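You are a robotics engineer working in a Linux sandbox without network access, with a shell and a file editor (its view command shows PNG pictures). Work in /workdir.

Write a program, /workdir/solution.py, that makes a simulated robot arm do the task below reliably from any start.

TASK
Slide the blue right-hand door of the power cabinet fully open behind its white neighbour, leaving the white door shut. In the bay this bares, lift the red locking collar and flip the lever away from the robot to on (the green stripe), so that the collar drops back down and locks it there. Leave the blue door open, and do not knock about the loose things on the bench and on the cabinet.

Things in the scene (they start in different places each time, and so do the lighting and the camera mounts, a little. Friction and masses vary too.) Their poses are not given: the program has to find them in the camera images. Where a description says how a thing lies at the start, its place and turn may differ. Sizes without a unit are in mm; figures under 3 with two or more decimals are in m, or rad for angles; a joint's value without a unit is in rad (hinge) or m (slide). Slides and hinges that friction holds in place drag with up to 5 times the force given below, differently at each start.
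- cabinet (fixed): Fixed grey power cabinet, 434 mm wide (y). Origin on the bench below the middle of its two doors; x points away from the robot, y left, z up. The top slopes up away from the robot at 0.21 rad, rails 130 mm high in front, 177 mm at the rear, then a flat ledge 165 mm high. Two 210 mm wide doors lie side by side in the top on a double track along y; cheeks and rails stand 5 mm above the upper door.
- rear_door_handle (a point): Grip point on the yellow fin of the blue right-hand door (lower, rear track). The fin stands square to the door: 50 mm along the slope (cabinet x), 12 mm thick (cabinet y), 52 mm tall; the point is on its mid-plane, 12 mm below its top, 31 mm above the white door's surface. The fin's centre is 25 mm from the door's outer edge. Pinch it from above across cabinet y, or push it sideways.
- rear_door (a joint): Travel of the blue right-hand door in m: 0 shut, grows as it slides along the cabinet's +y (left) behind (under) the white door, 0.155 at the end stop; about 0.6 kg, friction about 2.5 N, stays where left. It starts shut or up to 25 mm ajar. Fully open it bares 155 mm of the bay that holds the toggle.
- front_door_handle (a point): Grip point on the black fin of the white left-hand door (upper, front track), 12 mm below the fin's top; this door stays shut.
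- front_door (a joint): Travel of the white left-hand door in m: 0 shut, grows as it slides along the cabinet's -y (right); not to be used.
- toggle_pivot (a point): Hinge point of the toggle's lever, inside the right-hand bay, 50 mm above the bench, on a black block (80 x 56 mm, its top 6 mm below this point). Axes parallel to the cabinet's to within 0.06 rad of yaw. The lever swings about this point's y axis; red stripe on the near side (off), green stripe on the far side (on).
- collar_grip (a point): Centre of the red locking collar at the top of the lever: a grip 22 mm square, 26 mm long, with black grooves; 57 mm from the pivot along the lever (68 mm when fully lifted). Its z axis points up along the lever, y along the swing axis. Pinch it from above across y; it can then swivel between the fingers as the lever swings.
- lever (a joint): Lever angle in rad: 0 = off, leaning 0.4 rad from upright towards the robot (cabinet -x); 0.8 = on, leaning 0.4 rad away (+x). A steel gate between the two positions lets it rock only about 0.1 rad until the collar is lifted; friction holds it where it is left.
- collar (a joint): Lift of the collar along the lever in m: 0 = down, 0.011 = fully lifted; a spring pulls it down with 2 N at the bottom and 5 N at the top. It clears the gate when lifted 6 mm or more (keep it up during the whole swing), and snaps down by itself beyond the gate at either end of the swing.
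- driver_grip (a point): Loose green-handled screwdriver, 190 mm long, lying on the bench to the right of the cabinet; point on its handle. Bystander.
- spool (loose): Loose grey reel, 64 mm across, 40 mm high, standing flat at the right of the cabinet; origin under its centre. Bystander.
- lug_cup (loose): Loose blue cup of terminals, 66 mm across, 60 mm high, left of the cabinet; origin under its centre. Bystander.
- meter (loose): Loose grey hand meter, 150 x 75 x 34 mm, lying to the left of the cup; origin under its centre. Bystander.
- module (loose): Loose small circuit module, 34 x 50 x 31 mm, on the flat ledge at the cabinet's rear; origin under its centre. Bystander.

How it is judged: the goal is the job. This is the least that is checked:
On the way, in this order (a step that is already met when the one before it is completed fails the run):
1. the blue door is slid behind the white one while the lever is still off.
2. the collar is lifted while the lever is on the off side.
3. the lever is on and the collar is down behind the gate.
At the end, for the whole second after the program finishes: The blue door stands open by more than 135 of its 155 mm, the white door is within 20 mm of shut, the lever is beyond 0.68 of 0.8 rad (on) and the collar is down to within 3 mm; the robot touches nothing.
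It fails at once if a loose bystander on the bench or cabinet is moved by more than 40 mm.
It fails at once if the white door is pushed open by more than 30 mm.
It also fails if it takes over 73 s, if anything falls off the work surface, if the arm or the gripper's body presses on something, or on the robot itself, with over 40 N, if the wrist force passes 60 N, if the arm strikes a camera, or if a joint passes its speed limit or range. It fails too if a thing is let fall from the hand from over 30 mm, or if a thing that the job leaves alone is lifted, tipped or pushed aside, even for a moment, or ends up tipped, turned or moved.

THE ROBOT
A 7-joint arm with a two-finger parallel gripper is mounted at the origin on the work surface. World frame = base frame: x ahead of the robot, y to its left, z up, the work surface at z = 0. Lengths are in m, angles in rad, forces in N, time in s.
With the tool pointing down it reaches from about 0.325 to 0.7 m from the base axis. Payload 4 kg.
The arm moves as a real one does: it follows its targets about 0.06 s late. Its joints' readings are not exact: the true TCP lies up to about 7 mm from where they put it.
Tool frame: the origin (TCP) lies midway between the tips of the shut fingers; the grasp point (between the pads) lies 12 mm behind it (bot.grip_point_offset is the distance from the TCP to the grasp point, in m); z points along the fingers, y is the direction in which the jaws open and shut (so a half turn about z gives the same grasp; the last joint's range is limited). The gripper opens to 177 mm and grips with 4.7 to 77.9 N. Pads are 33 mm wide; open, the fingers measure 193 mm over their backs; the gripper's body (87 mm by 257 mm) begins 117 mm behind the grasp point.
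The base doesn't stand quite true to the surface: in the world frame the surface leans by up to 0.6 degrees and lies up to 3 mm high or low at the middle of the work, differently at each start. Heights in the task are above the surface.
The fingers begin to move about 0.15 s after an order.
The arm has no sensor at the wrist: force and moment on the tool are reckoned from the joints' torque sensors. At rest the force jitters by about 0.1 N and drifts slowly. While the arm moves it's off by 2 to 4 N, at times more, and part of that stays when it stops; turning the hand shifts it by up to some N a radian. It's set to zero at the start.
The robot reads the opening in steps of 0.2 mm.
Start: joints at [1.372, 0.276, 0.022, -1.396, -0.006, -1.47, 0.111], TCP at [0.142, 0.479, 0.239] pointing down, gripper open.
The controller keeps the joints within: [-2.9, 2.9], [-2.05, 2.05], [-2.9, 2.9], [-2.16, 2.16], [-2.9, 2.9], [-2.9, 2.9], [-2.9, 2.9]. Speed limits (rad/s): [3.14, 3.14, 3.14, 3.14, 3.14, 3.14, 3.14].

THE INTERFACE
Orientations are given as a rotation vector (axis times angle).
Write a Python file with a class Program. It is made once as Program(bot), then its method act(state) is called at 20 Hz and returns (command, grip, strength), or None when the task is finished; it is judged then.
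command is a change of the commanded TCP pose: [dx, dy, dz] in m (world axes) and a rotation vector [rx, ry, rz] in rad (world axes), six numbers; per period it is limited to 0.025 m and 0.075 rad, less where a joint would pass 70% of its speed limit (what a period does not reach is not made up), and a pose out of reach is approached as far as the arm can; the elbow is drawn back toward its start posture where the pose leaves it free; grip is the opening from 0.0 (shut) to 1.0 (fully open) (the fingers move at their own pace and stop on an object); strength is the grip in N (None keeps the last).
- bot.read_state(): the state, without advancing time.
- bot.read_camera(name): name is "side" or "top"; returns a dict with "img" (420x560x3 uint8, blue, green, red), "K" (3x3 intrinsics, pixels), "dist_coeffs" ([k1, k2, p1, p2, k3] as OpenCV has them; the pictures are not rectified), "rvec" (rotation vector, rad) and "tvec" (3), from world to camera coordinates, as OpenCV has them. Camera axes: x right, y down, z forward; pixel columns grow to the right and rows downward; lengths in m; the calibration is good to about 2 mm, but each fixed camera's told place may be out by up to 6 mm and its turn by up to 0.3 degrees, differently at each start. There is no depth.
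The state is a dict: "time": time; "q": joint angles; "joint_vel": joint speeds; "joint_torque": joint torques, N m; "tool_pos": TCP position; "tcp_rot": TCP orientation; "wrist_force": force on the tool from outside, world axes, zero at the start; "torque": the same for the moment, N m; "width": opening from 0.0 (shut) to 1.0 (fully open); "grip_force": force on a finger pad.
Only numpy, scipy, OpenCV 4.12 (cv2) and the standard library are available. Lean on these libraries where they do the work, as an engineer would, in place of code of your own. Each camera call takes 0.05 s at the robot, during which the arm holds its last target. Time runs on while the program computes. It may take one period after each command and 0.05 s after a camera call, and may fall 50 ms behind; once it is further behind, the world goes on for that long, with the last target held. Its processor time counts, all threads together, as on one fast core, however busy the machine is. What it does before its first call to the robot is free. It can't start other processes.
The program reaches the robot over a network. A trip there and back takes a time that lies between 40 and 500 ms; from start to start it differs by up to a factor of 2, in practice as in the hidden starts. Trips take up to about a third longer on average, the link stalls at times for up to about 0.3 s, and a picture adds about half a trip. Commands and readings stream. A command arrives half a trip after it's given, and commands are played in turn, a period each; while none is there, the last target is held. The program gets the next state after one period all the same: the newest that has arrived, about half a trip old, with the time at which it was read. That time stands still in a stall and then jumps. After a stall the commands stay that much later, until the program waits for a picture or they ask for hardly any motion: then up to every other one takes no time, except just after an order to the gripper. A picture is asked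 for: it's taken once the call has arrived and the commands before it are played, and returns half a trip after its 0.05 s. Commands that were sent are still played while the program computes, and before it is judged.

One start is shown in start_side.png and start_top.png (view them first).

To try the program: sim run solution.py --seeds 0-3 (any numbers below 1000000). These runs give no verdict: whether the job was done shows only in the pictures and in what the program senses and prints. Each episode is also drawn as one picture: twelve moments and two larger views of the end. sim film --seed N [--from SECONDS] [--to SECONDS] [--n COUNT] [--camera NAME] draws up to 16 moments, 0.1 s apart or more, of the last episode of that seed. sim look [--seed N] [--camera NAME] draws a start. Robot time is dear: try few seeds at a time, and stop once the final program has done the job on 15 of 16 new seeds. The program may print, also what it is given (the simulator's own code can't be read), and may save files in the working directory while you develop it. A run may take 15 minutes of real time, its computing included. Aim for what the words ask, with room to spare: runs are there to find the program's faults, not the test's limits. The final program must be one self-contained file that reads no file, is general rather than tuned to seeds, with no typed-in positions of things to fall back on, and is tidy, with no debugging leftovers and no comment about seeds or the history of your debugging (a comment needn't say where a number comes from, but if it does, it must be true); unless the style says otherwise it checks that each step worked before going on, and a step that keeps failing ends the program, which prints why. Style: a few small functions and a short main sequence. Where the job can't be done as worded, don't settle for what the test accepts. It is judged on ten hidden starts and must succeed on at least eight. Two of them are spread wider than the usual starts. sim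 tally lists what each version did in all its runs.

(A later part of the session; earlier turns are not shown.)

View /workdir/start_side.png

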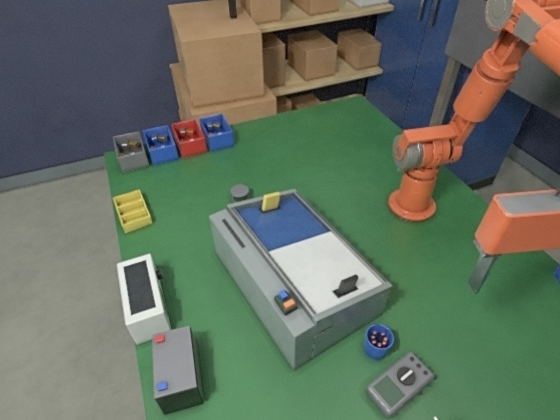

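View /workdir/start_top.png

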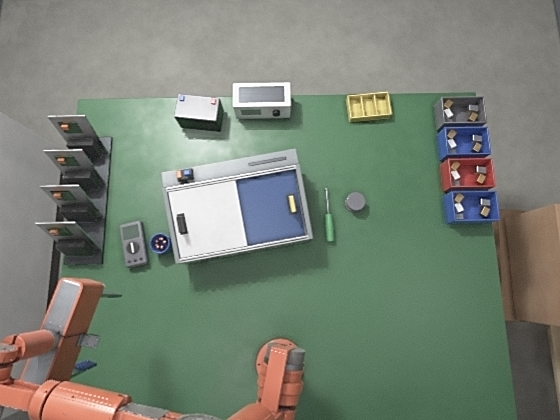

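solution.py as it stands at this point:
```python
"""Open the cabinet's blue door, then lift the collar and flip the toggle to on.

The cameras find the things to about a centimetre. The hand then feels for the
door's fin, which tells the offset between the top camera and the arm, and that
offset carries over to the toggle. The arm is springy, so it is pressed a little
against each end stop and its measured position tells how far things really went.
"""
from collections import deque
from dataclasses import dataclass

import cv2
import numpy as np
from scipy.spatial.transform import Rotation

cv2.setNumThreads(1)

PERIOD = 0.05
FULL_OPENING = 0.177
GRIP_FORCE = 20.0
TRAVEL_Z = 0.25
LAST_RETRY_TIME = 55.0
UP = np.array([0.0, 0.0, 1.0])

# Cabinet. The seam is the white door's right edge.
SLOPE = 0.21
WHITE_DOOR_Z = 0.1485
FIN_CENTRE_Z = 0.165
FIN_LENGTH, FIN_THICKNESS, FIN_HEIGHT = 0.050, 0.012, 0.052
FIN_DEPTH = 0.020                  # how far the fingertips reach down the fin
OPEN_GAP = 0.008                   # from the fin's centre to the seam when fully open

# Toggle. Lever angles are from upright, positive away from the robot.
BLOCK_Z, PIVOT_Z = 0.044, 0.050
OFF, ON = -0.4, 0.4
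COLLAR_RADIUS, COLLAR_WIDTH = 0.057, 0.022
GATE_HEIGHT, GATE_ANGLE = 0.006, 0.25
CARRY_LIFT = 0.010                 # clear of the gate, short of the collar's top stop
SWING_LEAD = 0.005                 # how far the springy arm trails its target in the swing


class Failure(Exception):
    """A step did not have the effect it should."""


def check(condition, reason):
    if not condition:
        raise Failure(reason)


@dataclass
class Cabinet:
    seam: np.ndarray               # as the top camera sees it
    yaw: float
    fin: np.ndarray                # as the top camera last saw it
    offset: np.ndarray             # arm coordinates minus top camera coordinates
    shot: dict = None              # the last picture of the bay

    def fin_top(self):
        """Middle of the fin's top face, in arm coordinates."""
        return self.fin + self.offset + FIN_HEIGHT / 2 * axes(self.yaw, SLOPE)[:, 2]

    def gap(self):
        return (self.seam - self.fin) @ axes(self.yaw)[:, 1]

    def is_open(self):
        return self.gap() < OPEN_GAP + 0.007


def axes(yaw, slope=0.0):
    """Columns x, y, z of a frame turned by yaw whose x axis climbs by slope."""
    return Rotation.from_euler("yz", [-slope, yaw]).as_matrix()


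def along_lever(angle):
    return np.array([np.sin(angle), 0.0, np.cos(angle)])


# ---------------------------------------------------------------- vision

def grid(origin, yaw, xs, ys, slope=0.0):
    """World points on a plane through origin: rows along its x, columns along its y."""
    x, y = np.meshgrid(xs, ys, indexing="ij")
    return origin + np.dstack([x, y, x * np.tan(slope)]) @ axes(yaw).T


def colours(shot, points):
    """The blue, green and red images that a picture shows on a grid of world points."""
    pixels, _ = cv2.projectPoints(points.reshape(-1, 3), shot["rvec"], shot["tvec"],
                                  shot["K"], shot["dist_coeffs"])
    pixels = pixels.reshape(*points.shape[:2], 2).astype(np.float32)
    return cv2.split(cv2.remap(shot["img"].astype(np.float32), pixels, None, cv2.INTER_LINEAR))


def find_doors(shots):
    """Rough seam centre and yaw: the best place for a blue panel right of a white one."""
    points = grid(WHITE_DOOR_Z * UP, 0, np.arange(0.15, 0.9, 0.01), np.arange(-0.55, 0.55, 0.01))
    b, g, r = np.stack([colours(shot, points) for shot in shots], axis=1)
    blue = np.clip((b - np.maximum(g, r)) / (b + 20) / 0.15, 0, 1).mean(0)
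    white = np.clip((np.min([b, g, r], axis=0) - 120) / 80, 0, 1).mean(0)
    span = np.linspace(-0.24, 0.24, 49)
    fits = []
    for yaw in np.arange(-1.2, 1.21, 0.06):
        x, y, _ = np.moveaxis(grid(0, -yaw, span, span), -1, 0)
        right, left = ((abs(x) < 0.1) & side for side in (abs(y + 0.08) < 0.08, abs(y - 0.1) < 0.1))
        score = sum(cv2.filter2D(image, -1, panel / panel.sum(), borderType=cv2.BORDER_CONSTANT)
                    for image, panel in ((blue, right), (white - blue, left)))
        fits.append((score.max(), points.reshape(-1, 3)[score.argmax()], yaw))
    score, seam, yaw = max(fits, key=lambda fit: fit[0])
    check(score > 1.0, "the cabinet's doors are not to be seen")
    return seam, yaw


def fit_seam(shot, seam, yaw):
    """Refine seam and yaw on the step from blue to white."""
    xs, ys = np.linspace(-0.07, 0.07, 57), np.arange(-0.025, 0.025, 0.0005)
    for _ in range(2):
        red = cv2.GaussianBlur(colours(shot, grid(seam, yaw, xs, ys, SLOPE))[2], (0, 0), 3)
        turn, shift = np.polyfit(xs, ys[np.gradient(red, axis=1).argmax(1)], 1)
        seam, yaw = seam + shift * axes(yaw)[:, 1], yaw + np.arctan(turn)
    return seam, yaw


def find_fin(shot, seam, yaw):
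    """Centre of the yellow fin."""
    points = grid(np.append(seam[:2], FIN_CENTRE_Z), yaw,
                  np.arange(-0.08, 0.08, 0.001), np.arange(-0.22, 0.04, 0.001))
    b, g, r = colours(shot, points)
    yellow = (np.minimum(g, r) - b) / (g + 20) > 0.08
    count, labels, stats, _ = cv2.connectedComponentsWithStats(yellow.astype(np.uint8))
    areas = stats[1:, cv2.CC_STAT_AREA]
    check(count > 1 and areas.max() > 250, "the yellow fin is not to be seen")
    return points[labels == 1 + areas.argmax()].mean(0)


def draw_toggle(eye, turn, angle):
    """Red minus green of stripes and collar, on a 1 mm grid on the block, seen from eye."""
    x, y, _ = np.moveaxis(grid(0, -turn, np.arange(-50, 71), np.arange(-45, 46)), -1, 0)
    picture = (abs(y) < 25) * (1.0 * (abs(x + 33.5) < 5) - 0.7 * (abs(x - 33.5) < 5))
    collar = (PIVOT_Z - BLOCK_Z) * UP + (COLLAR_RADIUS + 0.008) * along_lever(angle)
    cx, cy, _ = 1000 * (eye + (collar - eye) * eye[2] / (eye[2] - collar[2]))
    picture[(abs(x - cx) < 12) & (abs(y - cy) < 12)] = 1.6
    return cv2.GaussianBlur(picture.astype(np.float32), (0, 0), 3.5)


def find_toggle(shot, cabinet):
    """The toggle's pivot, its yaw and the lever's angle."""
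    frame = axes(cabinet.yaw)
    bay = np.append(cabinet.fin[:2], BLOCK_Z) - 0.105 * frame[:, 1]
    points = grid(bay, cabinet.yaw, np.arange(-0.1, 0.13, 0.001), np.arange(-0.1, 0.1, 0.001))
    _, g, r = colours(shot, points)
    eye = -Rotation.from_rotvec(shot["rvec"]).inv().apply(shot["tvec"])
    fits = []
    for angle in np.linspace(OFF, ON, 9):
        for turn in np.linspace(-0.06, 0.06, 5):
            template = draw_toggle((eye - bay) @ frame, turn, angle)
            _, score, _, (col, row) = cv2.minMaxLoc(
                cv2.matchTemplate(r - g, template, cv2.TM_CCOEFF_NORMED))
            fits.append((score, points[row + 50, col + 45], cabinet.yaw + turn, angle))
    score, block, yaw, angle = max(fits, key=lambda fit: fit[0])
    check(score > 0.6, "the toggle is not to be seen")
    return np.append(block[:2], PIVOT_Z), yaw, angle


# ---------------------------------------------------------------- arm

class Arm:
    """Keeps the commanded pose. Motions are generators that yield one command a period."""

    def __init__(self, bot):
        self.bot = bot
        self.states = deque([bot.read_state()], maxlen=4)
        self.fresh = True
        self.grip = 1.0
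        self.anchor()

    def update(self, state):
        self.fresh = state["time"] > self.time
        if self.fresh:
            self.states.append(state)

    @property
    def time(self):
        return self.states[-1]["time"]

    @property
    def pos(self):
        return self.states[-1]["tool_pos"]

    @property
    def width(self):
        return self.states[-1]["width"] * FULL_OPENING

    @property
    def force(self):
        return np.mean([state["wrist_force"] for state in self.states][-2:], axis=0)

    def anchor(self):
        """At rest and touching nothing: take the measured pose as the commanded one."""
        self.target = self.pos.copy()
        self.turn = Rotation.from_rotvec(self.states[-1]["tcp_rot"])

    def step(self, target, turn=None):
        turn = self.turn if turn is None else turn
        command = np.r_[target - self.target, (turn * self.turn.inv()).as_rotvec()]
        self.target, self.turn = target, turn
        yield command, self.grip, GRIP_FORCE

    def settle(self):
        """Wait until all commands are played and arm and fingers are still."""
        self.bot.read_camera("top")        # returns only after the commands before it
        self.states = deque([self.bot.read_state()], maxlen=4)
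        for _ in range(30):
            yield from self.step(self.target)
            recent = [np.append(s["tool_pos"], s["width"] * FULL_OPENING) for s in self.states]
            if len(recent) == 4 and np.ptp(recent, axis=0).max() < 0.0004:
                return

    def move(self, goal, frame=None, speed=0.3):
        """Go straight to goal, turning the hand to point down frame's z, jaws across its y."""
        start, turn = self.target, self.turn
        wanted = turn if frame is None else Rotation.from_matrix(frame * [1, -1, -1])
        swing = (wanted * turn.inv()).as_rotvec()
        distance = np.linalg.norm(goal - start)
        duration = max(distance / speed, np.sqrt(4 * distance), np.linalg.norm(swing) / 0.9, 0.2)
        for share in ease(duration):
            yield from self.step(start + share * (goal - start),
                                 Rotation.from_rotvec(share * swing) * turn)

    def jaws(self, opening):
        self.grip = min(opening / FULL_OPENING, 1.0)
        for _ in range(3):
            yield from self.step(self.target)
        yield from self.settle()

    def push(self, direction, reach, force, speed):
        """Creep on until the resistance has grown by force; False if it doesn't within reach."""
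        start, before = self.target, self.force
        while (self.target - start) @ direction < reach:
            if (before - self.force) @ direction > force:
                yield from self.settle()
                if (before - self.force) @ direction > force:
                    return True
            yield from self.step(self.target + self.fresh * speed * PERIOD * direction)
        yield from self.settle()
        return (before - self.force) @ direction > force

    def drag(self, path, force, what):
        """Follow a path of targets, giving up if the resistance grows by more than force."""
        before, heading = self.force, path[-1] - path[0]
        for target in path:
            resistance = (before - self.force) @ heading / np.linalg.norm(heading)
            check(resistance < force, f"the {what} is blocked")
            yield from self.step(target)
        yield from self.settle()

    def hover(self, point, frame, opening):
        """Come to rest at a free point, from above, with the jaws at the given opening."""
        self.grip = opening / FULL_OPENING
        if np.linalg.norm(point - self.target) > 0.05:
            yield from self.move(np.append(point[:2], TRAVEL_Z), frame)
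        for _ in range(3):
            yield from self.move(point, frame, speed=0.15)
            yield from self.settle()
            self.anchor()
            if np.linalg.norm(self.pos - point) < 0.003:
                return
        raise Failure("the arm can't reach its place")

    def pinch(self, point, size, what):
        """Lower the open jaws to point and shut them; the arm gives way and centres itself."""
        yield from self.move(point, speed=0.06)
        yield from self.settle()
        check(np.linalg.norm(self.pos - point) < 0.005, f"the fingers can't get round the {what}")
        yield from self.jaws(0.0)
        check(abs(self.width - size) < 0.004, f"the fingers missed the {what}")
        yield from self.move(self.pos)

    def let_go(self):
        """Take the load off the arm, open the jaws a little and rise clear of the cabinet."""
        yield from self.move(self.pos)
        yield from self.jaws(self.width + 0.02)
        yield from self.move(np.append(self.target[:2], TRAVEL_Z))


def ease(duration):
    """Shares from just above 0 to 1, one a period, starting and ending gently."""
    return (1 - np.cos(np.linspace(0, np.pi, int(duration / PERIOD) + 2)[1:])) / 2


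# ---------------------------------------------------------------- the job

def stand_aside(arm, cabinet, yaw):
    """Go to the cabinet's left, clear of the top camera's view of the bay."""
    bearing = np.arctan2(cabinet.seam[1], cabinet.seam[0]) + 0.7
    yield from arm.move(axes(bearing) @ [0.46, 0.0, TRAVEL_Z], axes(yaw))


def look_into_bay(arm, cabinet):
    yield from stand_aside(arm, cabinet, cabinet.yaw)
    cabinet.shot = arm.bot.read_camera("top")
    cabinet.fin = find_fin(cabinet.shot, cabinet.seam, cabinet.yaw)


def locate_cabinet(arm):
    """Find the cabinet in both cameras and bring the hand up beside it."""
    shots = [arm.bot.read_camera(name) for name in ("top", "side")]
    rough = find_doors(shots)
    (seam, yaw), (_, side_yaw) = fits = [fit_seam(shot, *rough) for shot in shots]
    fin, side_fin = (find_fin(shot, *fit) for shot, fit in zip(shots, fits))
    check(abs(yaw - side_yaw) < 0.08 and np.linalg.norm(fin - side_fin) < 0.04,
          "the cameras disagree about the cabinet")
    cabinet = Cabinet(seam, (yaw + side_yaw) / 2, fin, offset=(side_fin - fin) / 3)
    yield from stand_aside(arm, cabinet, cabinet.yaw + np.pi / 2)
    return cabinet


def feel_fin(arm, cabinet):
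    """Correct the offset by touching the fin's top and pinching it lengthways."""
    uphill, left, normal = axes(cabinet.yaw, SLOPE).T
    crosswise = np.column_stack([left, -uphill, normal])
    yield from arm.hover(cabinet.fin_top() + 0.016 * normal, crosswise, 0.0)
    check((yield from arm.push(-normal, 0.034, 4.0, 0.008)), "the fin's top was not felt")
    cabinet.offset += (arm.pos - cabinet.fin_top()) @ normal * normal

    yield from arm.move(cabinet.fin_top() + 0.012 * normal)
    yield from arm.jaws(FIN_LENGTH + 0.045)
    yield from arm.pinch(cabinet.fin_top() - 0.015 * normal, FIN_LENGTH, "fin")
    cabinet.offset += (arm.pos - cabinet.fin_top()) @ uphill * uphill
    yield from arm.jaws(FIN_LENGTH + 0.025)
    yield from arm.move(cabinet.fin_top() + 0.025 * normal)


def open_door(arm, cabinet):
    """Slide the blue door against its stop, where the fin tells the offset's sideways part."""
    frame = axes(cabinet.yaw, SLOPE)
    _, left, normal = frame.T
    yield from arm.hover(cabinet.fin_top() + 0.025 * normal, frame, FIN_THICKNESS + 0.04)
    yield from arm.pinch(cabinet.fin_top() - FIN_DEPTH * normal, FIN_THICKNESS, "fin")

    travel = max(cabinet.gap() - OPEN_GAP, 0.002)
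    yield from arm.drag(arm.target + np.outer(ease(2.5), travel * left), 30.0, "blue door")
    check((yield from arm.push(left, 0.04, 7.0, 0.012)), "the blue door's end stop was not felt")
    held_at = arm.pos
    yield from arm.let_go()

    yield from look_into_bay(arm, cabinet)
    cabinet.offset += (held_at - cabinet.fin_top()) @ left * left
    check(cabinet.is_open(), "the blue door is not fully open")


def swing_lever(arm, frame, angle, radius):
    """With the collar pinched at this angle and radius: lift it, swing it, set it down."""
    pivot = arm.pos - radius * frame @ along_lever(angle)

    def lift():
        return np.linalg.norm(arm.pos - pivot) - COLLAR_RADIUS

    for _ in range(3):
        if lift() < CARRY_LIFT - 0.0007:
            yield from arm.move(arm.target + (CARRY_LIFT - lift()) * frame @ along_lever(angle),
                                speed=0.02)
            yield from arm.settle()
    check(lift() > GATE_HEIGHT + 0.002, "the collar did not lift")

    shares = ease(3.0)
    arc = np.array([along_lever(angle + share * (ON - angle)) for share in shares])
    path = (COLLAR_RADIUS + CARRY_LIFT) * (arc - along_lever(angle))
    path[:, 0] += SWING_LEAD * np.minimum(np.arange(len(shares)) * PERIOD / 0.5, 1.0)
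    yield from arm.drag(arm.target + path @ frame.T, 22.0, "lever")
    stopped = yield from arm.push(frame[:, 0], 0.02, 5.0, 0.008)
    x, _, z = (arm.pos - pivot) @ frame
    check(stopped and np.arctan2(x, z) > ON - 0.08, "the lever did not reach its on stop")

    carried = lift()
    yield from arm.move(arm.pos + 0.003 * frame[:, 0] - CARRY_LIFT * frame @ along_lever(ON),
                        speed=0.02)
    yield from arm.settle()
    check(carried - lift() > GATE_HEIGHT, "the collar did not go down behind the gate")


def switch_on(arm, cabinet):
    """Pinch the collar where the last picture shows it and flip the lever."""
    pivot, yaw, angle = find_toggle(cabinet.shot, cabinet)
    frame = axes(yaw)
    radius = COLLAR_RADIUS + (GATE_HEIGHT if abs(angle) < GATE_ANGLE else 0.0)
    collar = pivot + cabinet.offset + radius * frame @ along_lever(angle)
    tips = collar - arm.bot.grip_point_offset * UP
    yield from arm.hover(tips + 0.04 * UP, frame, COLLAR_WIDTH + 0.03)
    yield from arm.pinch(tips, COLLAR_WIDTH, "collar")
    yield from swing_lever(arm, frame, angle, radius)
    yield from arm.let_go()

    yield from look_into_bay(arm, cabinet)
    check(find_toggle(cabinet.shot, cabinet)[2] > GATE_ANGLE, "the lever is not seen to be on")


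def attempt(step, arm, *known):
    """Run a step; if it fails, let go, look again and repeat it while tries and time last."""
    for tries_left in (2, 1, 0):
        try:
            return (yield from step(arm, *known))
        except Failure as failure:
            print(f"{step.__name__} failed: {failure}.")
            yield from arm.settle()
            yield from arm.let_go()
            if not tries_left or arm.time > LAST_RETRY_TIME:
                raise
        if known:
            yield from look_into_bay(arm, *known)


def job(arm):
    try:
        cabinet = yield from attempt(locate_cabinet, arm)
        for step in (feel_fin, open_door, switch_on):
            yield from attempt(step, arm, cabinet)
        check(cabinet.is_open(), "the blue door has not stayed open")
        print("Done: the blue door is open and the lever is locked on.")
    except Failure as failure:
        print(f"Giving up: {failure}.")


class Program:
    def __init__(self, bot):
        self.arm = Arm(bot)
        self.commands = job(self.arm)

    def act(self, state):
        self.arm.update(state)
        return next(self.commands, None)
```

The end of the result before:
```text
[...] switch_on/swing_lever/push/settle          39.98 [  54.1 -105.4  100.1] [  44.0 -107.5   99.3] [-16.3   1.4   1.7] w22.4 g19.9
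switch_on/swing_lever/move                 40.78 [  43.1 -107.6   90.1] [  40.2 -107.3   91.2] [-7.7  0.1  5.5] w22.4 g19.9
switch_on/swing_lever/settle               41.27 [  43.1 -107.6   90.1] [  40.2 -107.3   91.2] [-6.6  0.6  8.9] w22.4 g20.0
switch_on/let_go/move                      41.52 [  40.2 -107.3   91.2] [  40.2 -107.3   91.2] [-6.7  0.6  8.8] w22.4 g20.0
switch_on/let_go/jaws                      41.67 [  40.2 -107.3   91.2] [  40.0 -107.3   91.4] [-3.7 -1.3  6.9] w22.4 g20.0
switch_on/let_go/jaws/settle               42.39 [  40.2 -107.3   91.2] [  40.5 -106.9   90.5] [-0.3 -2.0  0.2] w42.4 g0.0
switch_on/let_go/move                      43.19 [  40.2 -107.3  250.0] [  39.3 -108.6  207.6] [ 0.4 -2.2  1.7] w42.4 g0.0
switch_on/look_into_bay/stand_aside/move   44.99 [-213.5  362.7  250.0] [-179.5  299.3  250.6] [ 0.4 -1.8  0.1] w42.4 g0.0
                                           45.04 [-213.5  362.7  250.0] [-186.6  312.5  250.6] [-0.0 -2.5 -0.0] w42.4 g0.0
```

```bash
cd /workdir; cat > dev/v5.py <<'E'
import pickle,sys,glob,os; sys.path.insert(0,'.')
from solution import *
np.set_printoptions(precision=3,suppress=True,linewidth=200)
cols=[]
for f in sys.argv[1:]:
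    r=pickle.load(open(f,'rb')); c=Cabinet(**r['cab']); col=[]
    for n,shot in r['shots'][-2:]:
        p,yaw,a=find_toggle(shot,c); F=axes(yaw); o=np.append(p[:2],BLOCK_Z)
        P=grid(o,yaw,np.arange(0.07,-0.05,-0.0003),np.arange(0.045,-0.045,-0.0003))
        b,g,rr=colours(shot,P)
        im=np.clip(np.dstack([b,g,rr])*1.5,0,255).astype('u1'); d=np.dstack([np.clip(128+(rr-g)*1.5,0,255)]*3).astype('u1')
        eye=(-Rotation.from_rotvec(shot["rvec"]).inv().apply(shot["tvec"])-o)@F
        for ang,cl in((-.4,(255,255,0)),(.3,(0,255,255)),(.4,(255,0,255))):
            q=(PIVOT_Z-BLOCK_Z)*UP+0.065*along_lever(ang); q=eye+(q-eye)*eye[2]/(eye[2]-q[2])
            for I in(im,d): cv2.drawMarker(I,(int((0.045-q[1])/.0003),int((0.07-q[0])/.0003)),cl,0,14)
        P=grid(o,yaw,np.arange(-0.06,0.081,0.001),np.arange(-0.055,0.056,0.001)); _,g,rr=colours(shot,P)
        print(f,[round(float(cv2.matchTemplate(rr-g,draw_toggle(eye,0,x),cv2.TM_CCOEFF_NORMED).max()),3) for x in np.arange(-.5,.51,.1)])
        col.append(np.hstack([im,d]))
    cols.append(np.vstack(col))
cv2.imwrite('dev/v.png',np.hstack(cols))
E
python3 dev/v5.py dev/r_*.pkl
```

View /workdir/dev/v.png

```text
dev/r_2340062.pkl [0.932, 0.937, 0.829, 0.664, 0.483, 0.292, 0.161, 0.098, 0.137, 0.185, 0.229]
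dev/r_2340062.pkl [0.34, 0.236, 0.057, 0.057, 0.164, 0.366, 0.643, 0.813, 0.899, 0.886, 0.775]
dev/r_2377885.pkl [0.888, 0.911, 0.844, 0.709, 0.546, 0.324, 0.078, 0.072, 0.11, 0.166, 0.202]
dev/r_2377885.pkl [0.226, 0.078, 0.076, 0.169, 0.367, 0.651, 0.805, 0.9, 0.911, 0.803, 0.685]
dev/r_2379080.pkl [0.893, 0.901, 0.807, 0.666, 0.504, 0.337, 0.165, 0.067, 0.113, 0.182, 0.248]
dev/r_2379080.pkl [0.265, 0.161, 0.028, 0.106, 0.307, 0.517, 0.748, 0.899, 0.922, 0.863, 0.714]
```

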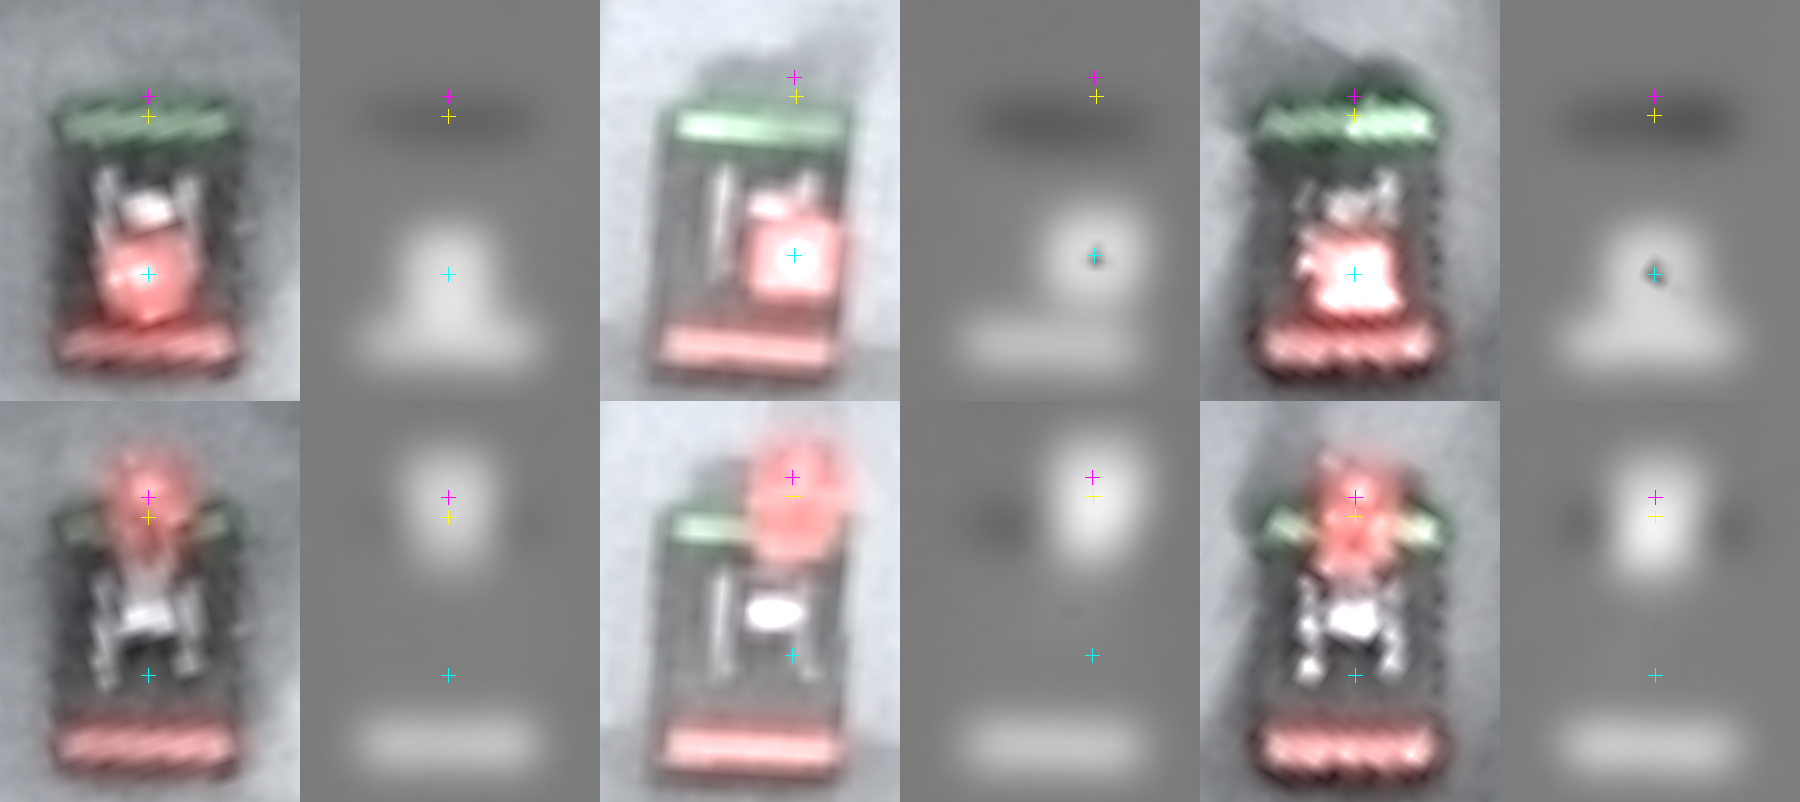

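```bash
cd /workdir; python3 - <<'E'
s=open('solution.py').read()
def rep(a,b):
    global s
    assert s.count(a)==1,(s.count(a),a)
    s=s.replace(a,b)
rep('''    collar = (PIVOT_Z - BLOCK_Z) * UP + (COLLAR_RADIUS + 0.008) * along_lever(angle)
    cx, cy, _ = 1000 * (eye + (collar - eye) * eye[2] / (eye[2] - collar[2]))
    picture[(abs(x - cx) < 12) & (abs(y - cy) < 12)] = 1.6
''','''    corners = np.array(list(product((-0.5, 0.5), repeat=3))) * COLLAR_SIZE + COLLAR_RADIUS * UP
    corners = corners @ axes(turn, -angle).T + (PIVOT_Z - BLOCK_Z) * UP
    shadow = 1000 * (eye + (corners - eye) * eye[2] / (eye[2] - corners[:, 2:]))
    outline = cv2.convexHull(np.round(shadow[:, [1, 0]] + [45, 50]).astype(np.int32))
    cv2.fillConvexPoly(picture, outline, 1.4)
''')
rep("from dataclasses import dataclass\n","from dataclasses import dataclass\nfrom itertools import product\n")
rep("COLLAR_RADIUS, COLLAR_WIDTH = 0.057, 0.022\n","COLLAR_RADIUS, COLLAR_WIDTH = 0.057, 0.022\nCOLLAR_SIZE = np.array([COLLAR_WIDTH, COLLAR_WIDTH, 0.026])\n")
open('solution.py','w').write(s)
E
python3 dev/v5.py dev/r_*.pkl
```

```text
dev/r_2340062.pkl [0.966, 0.945, 0.837, 0.665, 0.534, 0.39, 0.218, 0.075, 0.059, 0.062, 0.089]
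dev/r_2340062.pkl [0.282, 0.204, 0.066, 0.074, 0.168, 0.356, 0.631, 0.786, 0.872, 0.901, 0.89]
dev/r_2377885.pkl [0.932, 0.934, 0.864, 0.741, 0.611, 0.423, 0.218, 0.036, -0.026, -0.013, 0.009]
dev/r_2377885.pkl [0.212, 0.074, 0.064, 0.158, 0.344, 0.657, 0.792, 0.888, 0.932, 0.94, 0.907]
dev/r_2379080.pkl [0.938, 0.921, 0.821, 0.671, 0.536, 0.412, 0.225, 0.047, 0.023, 0.024, 0.065]
dev/r_2379080.pkl [0.219, 0.147, 0.033, 0.115, 0.298, 0.525, 0.753, 0.871, 0.932, 0.937, 0.904]
```

```bash
cd /workdir; cat > dev/q.py <<'E'
import pickle,sys,numpy as np
np.set_printoptions(precision=2,suppress=True,linewidth=200)
for f in sys.argv[1:]:
    L=pickle.load(open(f,'rb'))['log']; q=np.array([l[2]['q'] for l in L]); v=np.abs([l[2]['joint_vel'] for l in L])
    k=v.max(1).argmax()
    print(f,'\n min',q.min(0),'\n max',q.max(0),'\n v',v.max(0),L[k][0],L[k][2]['time'],q[k])
E
python3 dev/q.py dev/r_*.pkl; mkdir -p dev/looks; for s in $(seq 100 123); do for c in top side; do p=$(sim look --seed $s --camera $c | awk '{print $2}'); cp $p dev/looks/${s}_$c.png; done; done
python3 - <<'E'
import cv2,numpy as np
ims=[cv2.imread(f'/workdir/dev/looks/{s}_top.png')[60:340,80:480] for s in range(100,124)]
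ims=[cv2.resize(i,None,fx=.8,fy=.8,interpolation=cv2.INTER_AREA) for i in ims]
cv2.imwrite('/workdir/dev/v.png',np.vstack([np.hstack(ims[k:k+6]) for k in range(0,24,6)]))
ims=[cv2.imread(f'/workdir/dev/looks/{s}_side.png')[110:410,120:470] for s in range(100,124)]
ims=[cv2.resize(i,None,fx=.9,fy=.9,interpolation=cv2.INTER_AREA) for i in ims]
cv2.imwrite('/workdir/dev/w.png',np.vstack([np.hstack(ims[k:k+6]) for k in range(0,24,6)]))
E
```

View /workdir/dev/v.png

View /workdir/dev/w.png

```text
dev/r_2340062.pkl 
 min [-0.14  0.02 -0.48 -1.82 -0.13 -1.55 -1.41] 
 max [ 1.37  0.43  0.27 -1.26  0.04 -1.01  1.2 ] 
 v [0.77 0.38 0.49 0.6  0.36 0.74 1.41] open_door/hover/move 13.8417 [-0.05  0.06 -0.12 -1.75 -0.03 -1.13 -0.57]
dev/r_2377885.pkl 
 min [-0.45  0.15 -0.27 -1.52 -0.43 -2.04 -2.07] 
 max [ 1.37  0.96  0.47 -0.15  0.17 -1.12  0.59] 
 v [1.01 0.79 1.95 1.79 1.83 1.18 1.5 ] switch_on/look_into_bay/stand_aside/move 43.4417 [-0.28  0.96  0.42 -0.15 -0.39 -2.04 -0.32]
dev/r_2379080.pkl 
 min [ 0.2   0.02 -0.36 -1.86 -0.04 -1.53 -2.1 ] 
 max [ 1.37  0.47  0.26 -1.25  0.18 -1.    0.72] 
 v [0.87 0.4  0.52 0.62 0.34 0.77 1.57] locate_cabinet/stand_aside/move 2.5583 [ 1.28  0.22  0.05 -1.45 -0.01 -1.47 -0.47]
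```

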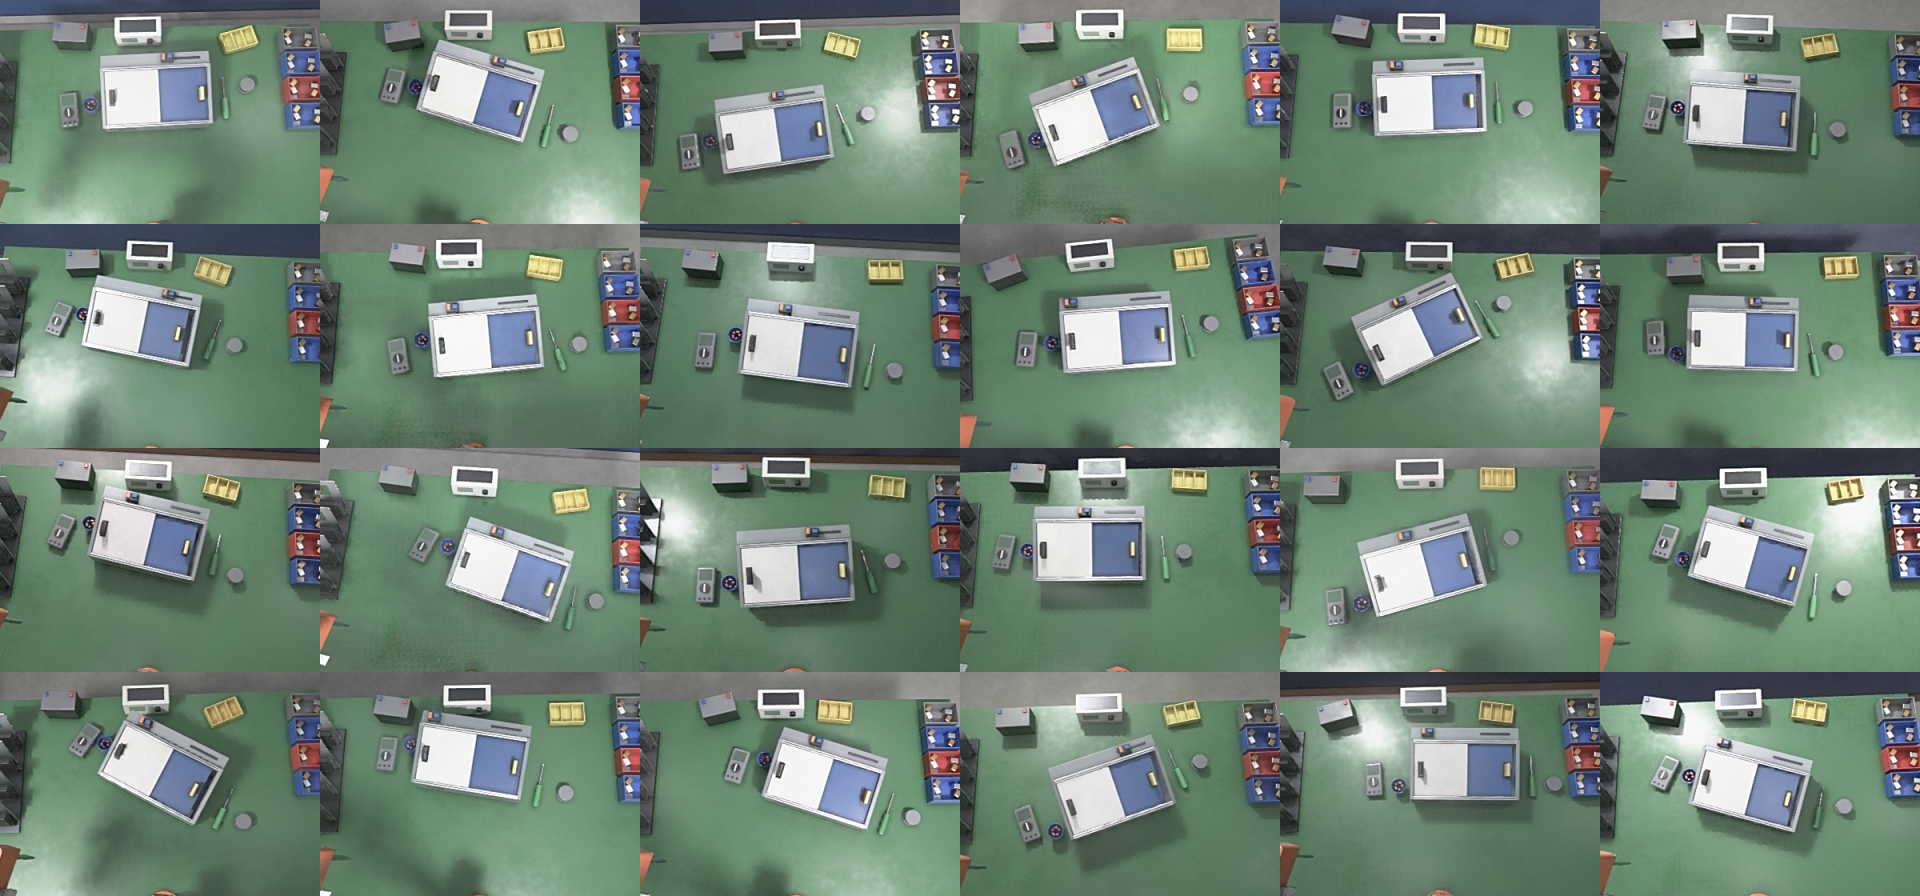

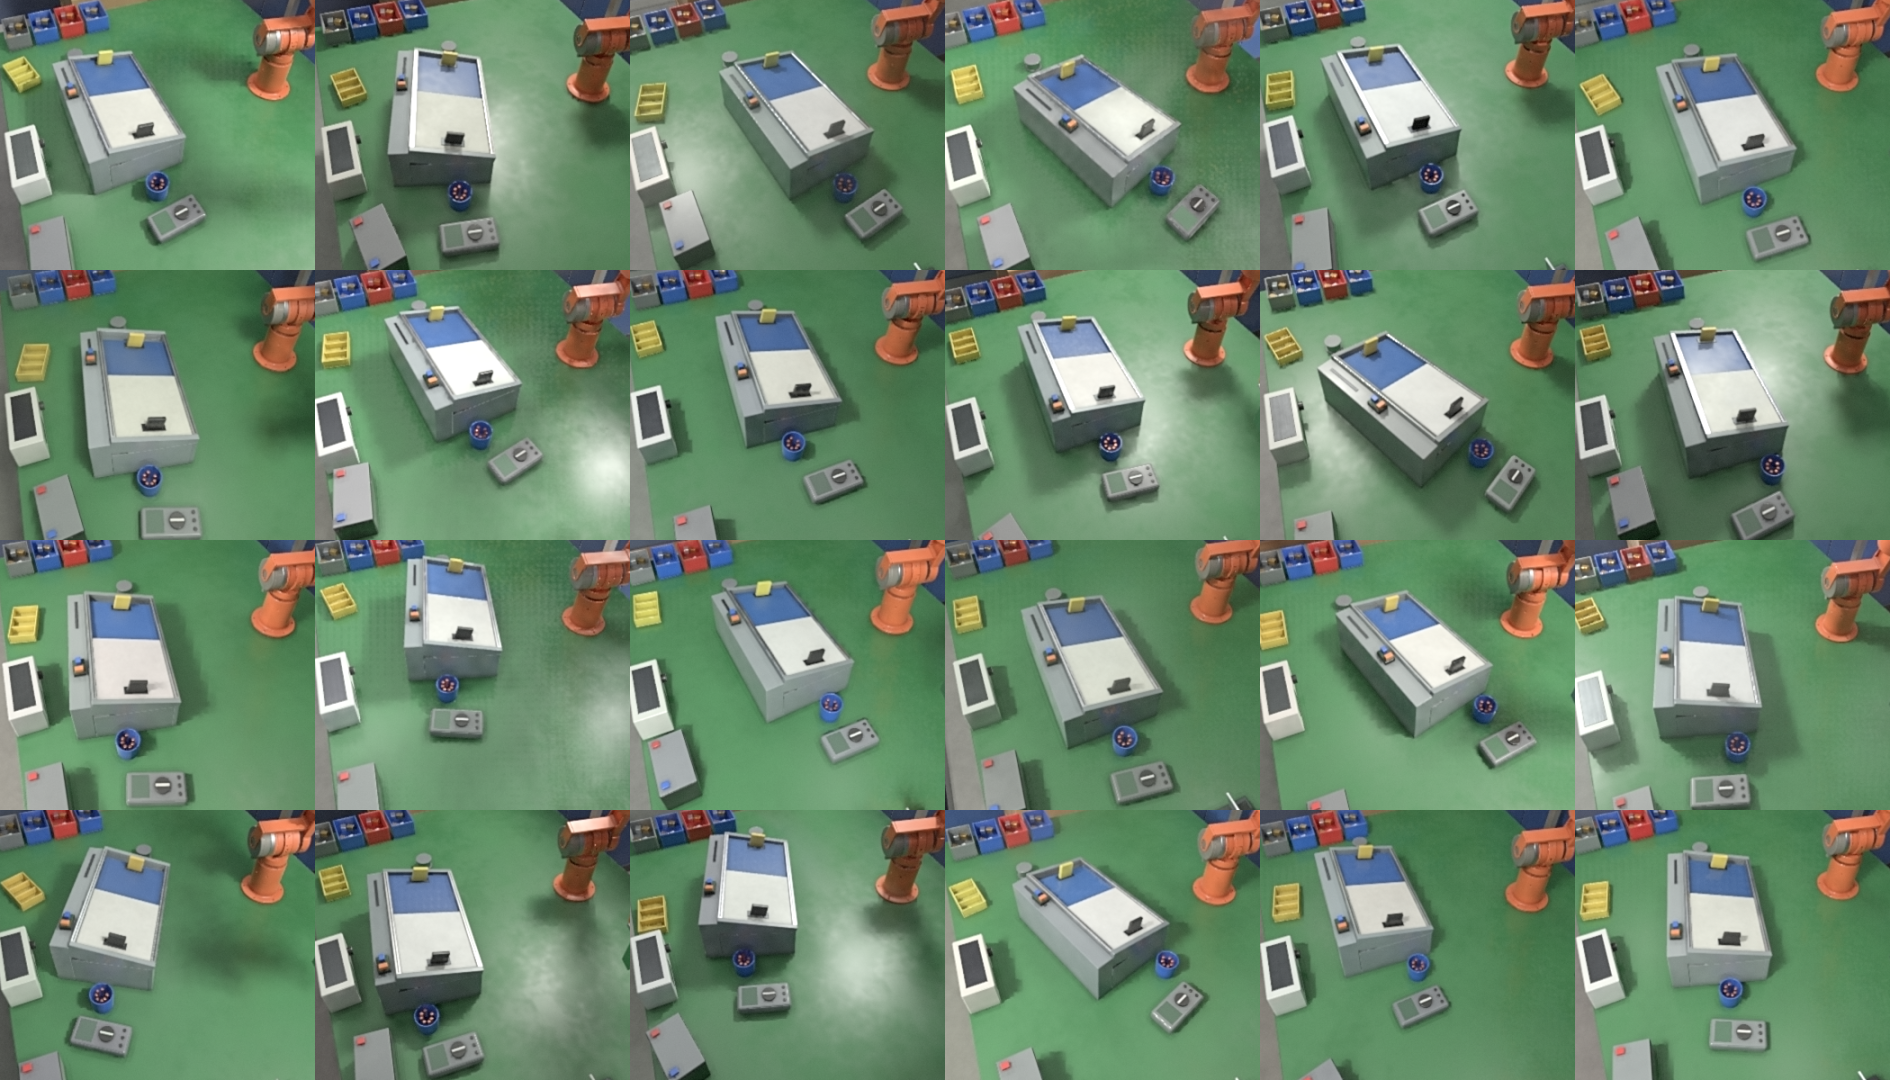

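```bash
cd /workdir; cat > dev/t2.py <<'E'
import pickle,sys,glob; sys.path.insert(0,'.')
from solution import *
import solution
np.set_printoptions(precision=4,suppress=True,linewidth=200)
d=pickle.load(open('dev/p0.pkl','rb'))
tiles=[]
for s in range(100,124):
    out=[]
    for n in('top','side'):
        shot=dict(d[n],img=cv2.imread(f'dev/looks/{s}_{n}.png'))
        try:
            rough=find_doors([shot]); fit=fit_seam(shot,*rough); seam,yaw=fit[:2]; fin=find_fin(shot,seam,yaw)
            xs, ys = np.linspace(-0.07, 0.07, 57), np.arange(-0.025, 0.025, 0.0005)
            red = cv2.GaussianBlur(colours(shot, grid(seam, yaw, xs, ys, SLOPE))[2], (0, 0), 3); G=np.gradient(red,axis=1)
            out.append('%s yaw %.2f (%.2f) rms %.2f g %.1f fin %s'%(n,yaw,yaw-rough[1],ys[G.argmax(1)].std()*1e3,G.max(1).min(),((fin-seam)@axes(yaw))[:2]))
            P=grid(np.append(seam[:2],FIN_CENTRE_Z),yaw,np.arange(0.08,-0.08,-0.001),np.arange(0.04,-0.24,-0.001))
            b,g,r=colours(shot,P); im=np.dstack([b,g,r]).astype('u1'); m=((np.minimum(g, r) - b) / (g + 20) > 0.08).astype('u1')
            cv2.drawContours(im,cv2.findContours(m,0,1)[0],-1,(0,0,255),1); tiles.append(im)
        except Failure as e: out.append(str(e)); tiles.append(np.zeros((160,280,3),'u1'))
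    print(s,' | '.join(out))
cv2.imwrite('dev/v.png',np.vstack([np.hstack(tiles[k:k+6]) for k in range(0,48,6)]))
E
python3 dev/t2.py; python3 - <<'E'
import pickle,numpy as np
np.set_printoptions(precision=3,suppress=True,linewidth=200)
L=pickle.load(open('/workdir/dev/r_2377885.pkl','rb'))['log']
for k,(t,p,s,g) in enumerate(L[:-1]):
    if L[k+1][0]!=t and 'settle' in t: print(t,'%.3f %.3f'%(np.hypot(*s['tool_pos'][:2]),s['tool_pos'][2]),s['q'])
E
```

View /workdir/dev/v.png

```text
100 top yaw 0.01 (0.07) rms 0.16 g 11.0 fin [-0.0053 -0.1661] | side yaw -0.00 (0.06) rms 0.13 g 7.3 fin [-0.0064 -0.1625]
101 top yaw -0.34 (-0.04) rms 0.00 g 13.1 fin [-0.0026 -0.1574] | side yaw -0.36 (0.06) rms 0.15 g 2.4 fin [-0.0103 -0.1582]
102 top yaw 0.11 (-0.01) rms 0.00 g 12.2 fin [-0.0105 -0.1605] | side yaw 0.15 (0.03) rms 0.00 g 7.1 fin [-0.0135 -0.1682]
103 top yaw 0.32 (0.02) rms 0.00 g 13.5 fin [-0.0148 -0.1508] | side yaw 0.36 (0.06) rms 0.00 g 6.5 fin [-0.0064 -0.1537]
104 top yaw 0.00 (0.00) rms 0.36 g 12.5 fin [-0.0016 -0.147 ] | side yaw 0.05 (0.11) rms 0.28 g 5.8 fin [-0.015  -0.1541]
105 top yaw -0.12 (0.00) rms 0.00 g 12.0 fin [ 0.0021 -0.1521] | side yaw -0.01 (0.05) rms 0.00 g 7.7 fin [-0.0118 -0.1538]
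106 top yaw -0.24 (-0.00) rms 0.00 g 12.7 fin [-0.0026 -0.1405] | side yaw -0.22 (0.02) rms 0.00 g 7.0 fin [-0.0062 -0.1451]
107 top yaw 0.05 (-0.01) rms 0.20 g 12.8 fin [-0.0049 -0.1538] | side yaw 0.05 (0.05) rms 0.00 g 8.1 fin [-0.0022 -0.1618]
108 top yaw -0.17 (0.01) rms 0.00 g 12.0 fin [-0.0165 -0.1634] | side yaw -0.13 (0.05) rms 0.55 g 7.0 fin [-0.0103 -0.1678]
109 top yaw 0.03 (0.03) rms 0.00 g 12.5 fin [-0.0091 -0.1584] | side yaw -0.03 (0.03) rms 0.26 g 5.3 fin [ 0.0011 -0.1583]
110 top yaw 0.41 (-0.01) rms 0.00 g 13.7 fin [ 0.0046 -0.1572] | side yaw 0.42 (0.12) rms 0.00 g 9.5 fin [-0.0134 -0.1628]
111 top yaw -0.06 (-0.00) rms 0.21 g 12.9 fin [-0.0042 -0.1611] | side yaw -0.08 (0.04) rms 0.32 g 1.3 fin [-0.0093 -0.1679]
112 top yaw -0.29 (0.01) rms 0.00 g 12.8 fin [-0.0073 -0.1493] | side yaw -0.24 (0.06) rms 0.52 g 7.3 fin [-0.0013 -0.1592]
113 top yaw -0.38 (-0.02) rms 0.28 g 11.9 fin [-0.0096 -0.1539] | side yaw -0.34 (0.08) rms 0.25 g 5.9 fin [-0.0087 -0.1668]
114 top yaw 0.02 (0.02) rms 0.00 g 12.6 fin [-0.0027 -0.1676] | side yaw 0.06 (0.12) rms 0.00 g 7.5 fin [-0.0127 -0.1649]
115 top yaw -0.03 (0.03) rms 0.00 g 12.7 fin [-0.0067 -0.1601] | side yaw 0.01 (0.07) rms 0.00 g 7.4 fin [-0.0178 -0.1632]
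116 top yaw 0.23 (-0.01) rms 0.00 g 12.3 fin [-0.0123 -0.1465] | side yaw 0.21 (0.09) rms 0.00 g 8.7 fin [-0.0096 -0.1439]
117 top yaw -0.32 (-0.02) rms 0.00 g 13.4 fin [ 0.0001 -0.1605] | side yaw -0.32 (0.04) rms 0.29 g 7.1 fin [-0.0062 -0.1623]
118 top yaw -0.53 (-0.05) rms 0.00 g 13.9 fin [ 0.0031 -0.1455] | side yaw -0.56 (0.10) rms 0.00 g 7.2 fin [-0.0074 -0.1491]
119 top yaw -0.20 (-0.02) rms 0.00 g 13.5 fin [-0.0069 -0.1662] | side yaw -0.15 (0.03) rms 0.39 g 6.6 fin [-0.0119 -0.1697]
120 top yaw -0.35 (0.01) rms 0.00 g 12.5 fin [ 0.0052 -0.1617] | side yaw -0.34 (0.14) rms 0.22 g 5.0 fin [-0.0149 -0.1731]
121 top yaw 0.30 (-0.00) rms 0.00 g 11.7 fin [-0.0031 -0.1459] | side yaw 0.30 (0.06) rms 0.00 g 7.8 fin [-0.0062 -0.1459]
122 top yaw -0.05 (0.01) rms 0.00 g 10.1 fin [ 0.     -0.1551] | side yaw -0.06 (-0.00) rms 0.40 g 6.5 fin [-0.0049 -0.1602]
123 top yaw -0.31 (-0.01) rms 0.00 g 13.4 fin [-0.0041 -0.1461] | side yaw -0.30 (0.06) rms 0.39 g 7.5 fin [-0.006  -0.1528]
feel_fin/hover/settle 0.690 0.207 [-0.343  0.589 -0.08  -1.029  0.147 -1.342 -2.068]
feel_fin/hover/settle 0.688 0.206 [-0.363  0.573 -0.041 -1.053  0.121 -1.329 -2.059]
feel_fin/push/settle 0.691 0.190 [-0.419  0.563  0.069 -1.106  0.054 -1.282 -2.022]
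feel_fin/jaws/settle 0.689 0.202 [-0.433  0.552  0.091 -1.09   0.042 -1.31  -2.012]
feel_fin/pinch/settle 0.694 0.175 [-0.434  0.569  0.099 -1.132  0.036 -1.251 -2.009]
feel_fin/pinch/jaws/settle 0.699 0.176 [-0.432  0.57   0.104 -1.132  0.032 -1.237 -2.002]
feel_fin/jaws/settle 0.699 0.175 [-0.435  0.581  0.117 -1.112  0.023 -1.261 -1.995]
open_door/hover/settle 0.692 0.215 [-0.367  0.581 -0.025 -1.015  0.11  -1.359 -0.477]
open_door/pinch/settle 0.700 0.172 [-0.39   0.599  0.031 -1.095  0.076 -1.258 -0.46 ]
open_door/pinch/jaws/settle 0.698 0.170 [-0.392  0.599  0.045 -1.098  0.072 -1.262 -0.455]
open_door/drag/settle 0.650 0.171 [-0.18   0.455  0.053 -1.34   0.006 -1.134 -0.212]
open_door/push/settle 0.646 0.171 [-0.148  0.444  0.048 -1.361 -0.007 -1.122 -0.176]
open_door/let_go/jaws/settle 0.645 0.171 [-0.171  0.451  0.06  -1.342  0.016 -1.145 -0.203]
switch_on/hover/settle 0.681 0.133 [-0.301  0.73   0.09  -0.956 -0.061 -1.455 -0.335]
switch_on/pinch/settle 0.680 0.091 [-0.305  0.747  0.093 -1.039 -0.064 -1.358 -0.329]
switch_on/pinch/jaws/settle 0.679 0.091 [-0.306  0.747  0.096 -1.039 -0.067 -1.359 -0.317]
switch_on/swing_lever/settle 0.676 0.099 [-0.313  0.73   0.105 -1.047 -0.071 -1.367 -0.326]
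switch_on/swing_lever/drag/settle 0.722 0.099 [-0.302  0.866  0.172 -0.787 -0.132 -1.509 -0.282]
switch_on/swing_lever/push/settle 0.727 0.099 [-0.299  0.888  0.182 -0.744 -0.143 -1.538 -0.277]
switch_on/swing_lever/settle 0.723 0.091 [-0.303  0.865  0.173 -0.81  -0.134 -1.482 -0.282]
switch_on/let_go/jaws/settle 0.723 0.091 [-0.303  0.856  0.169 -0.831 -0.128 -1.462 -0.287]
```

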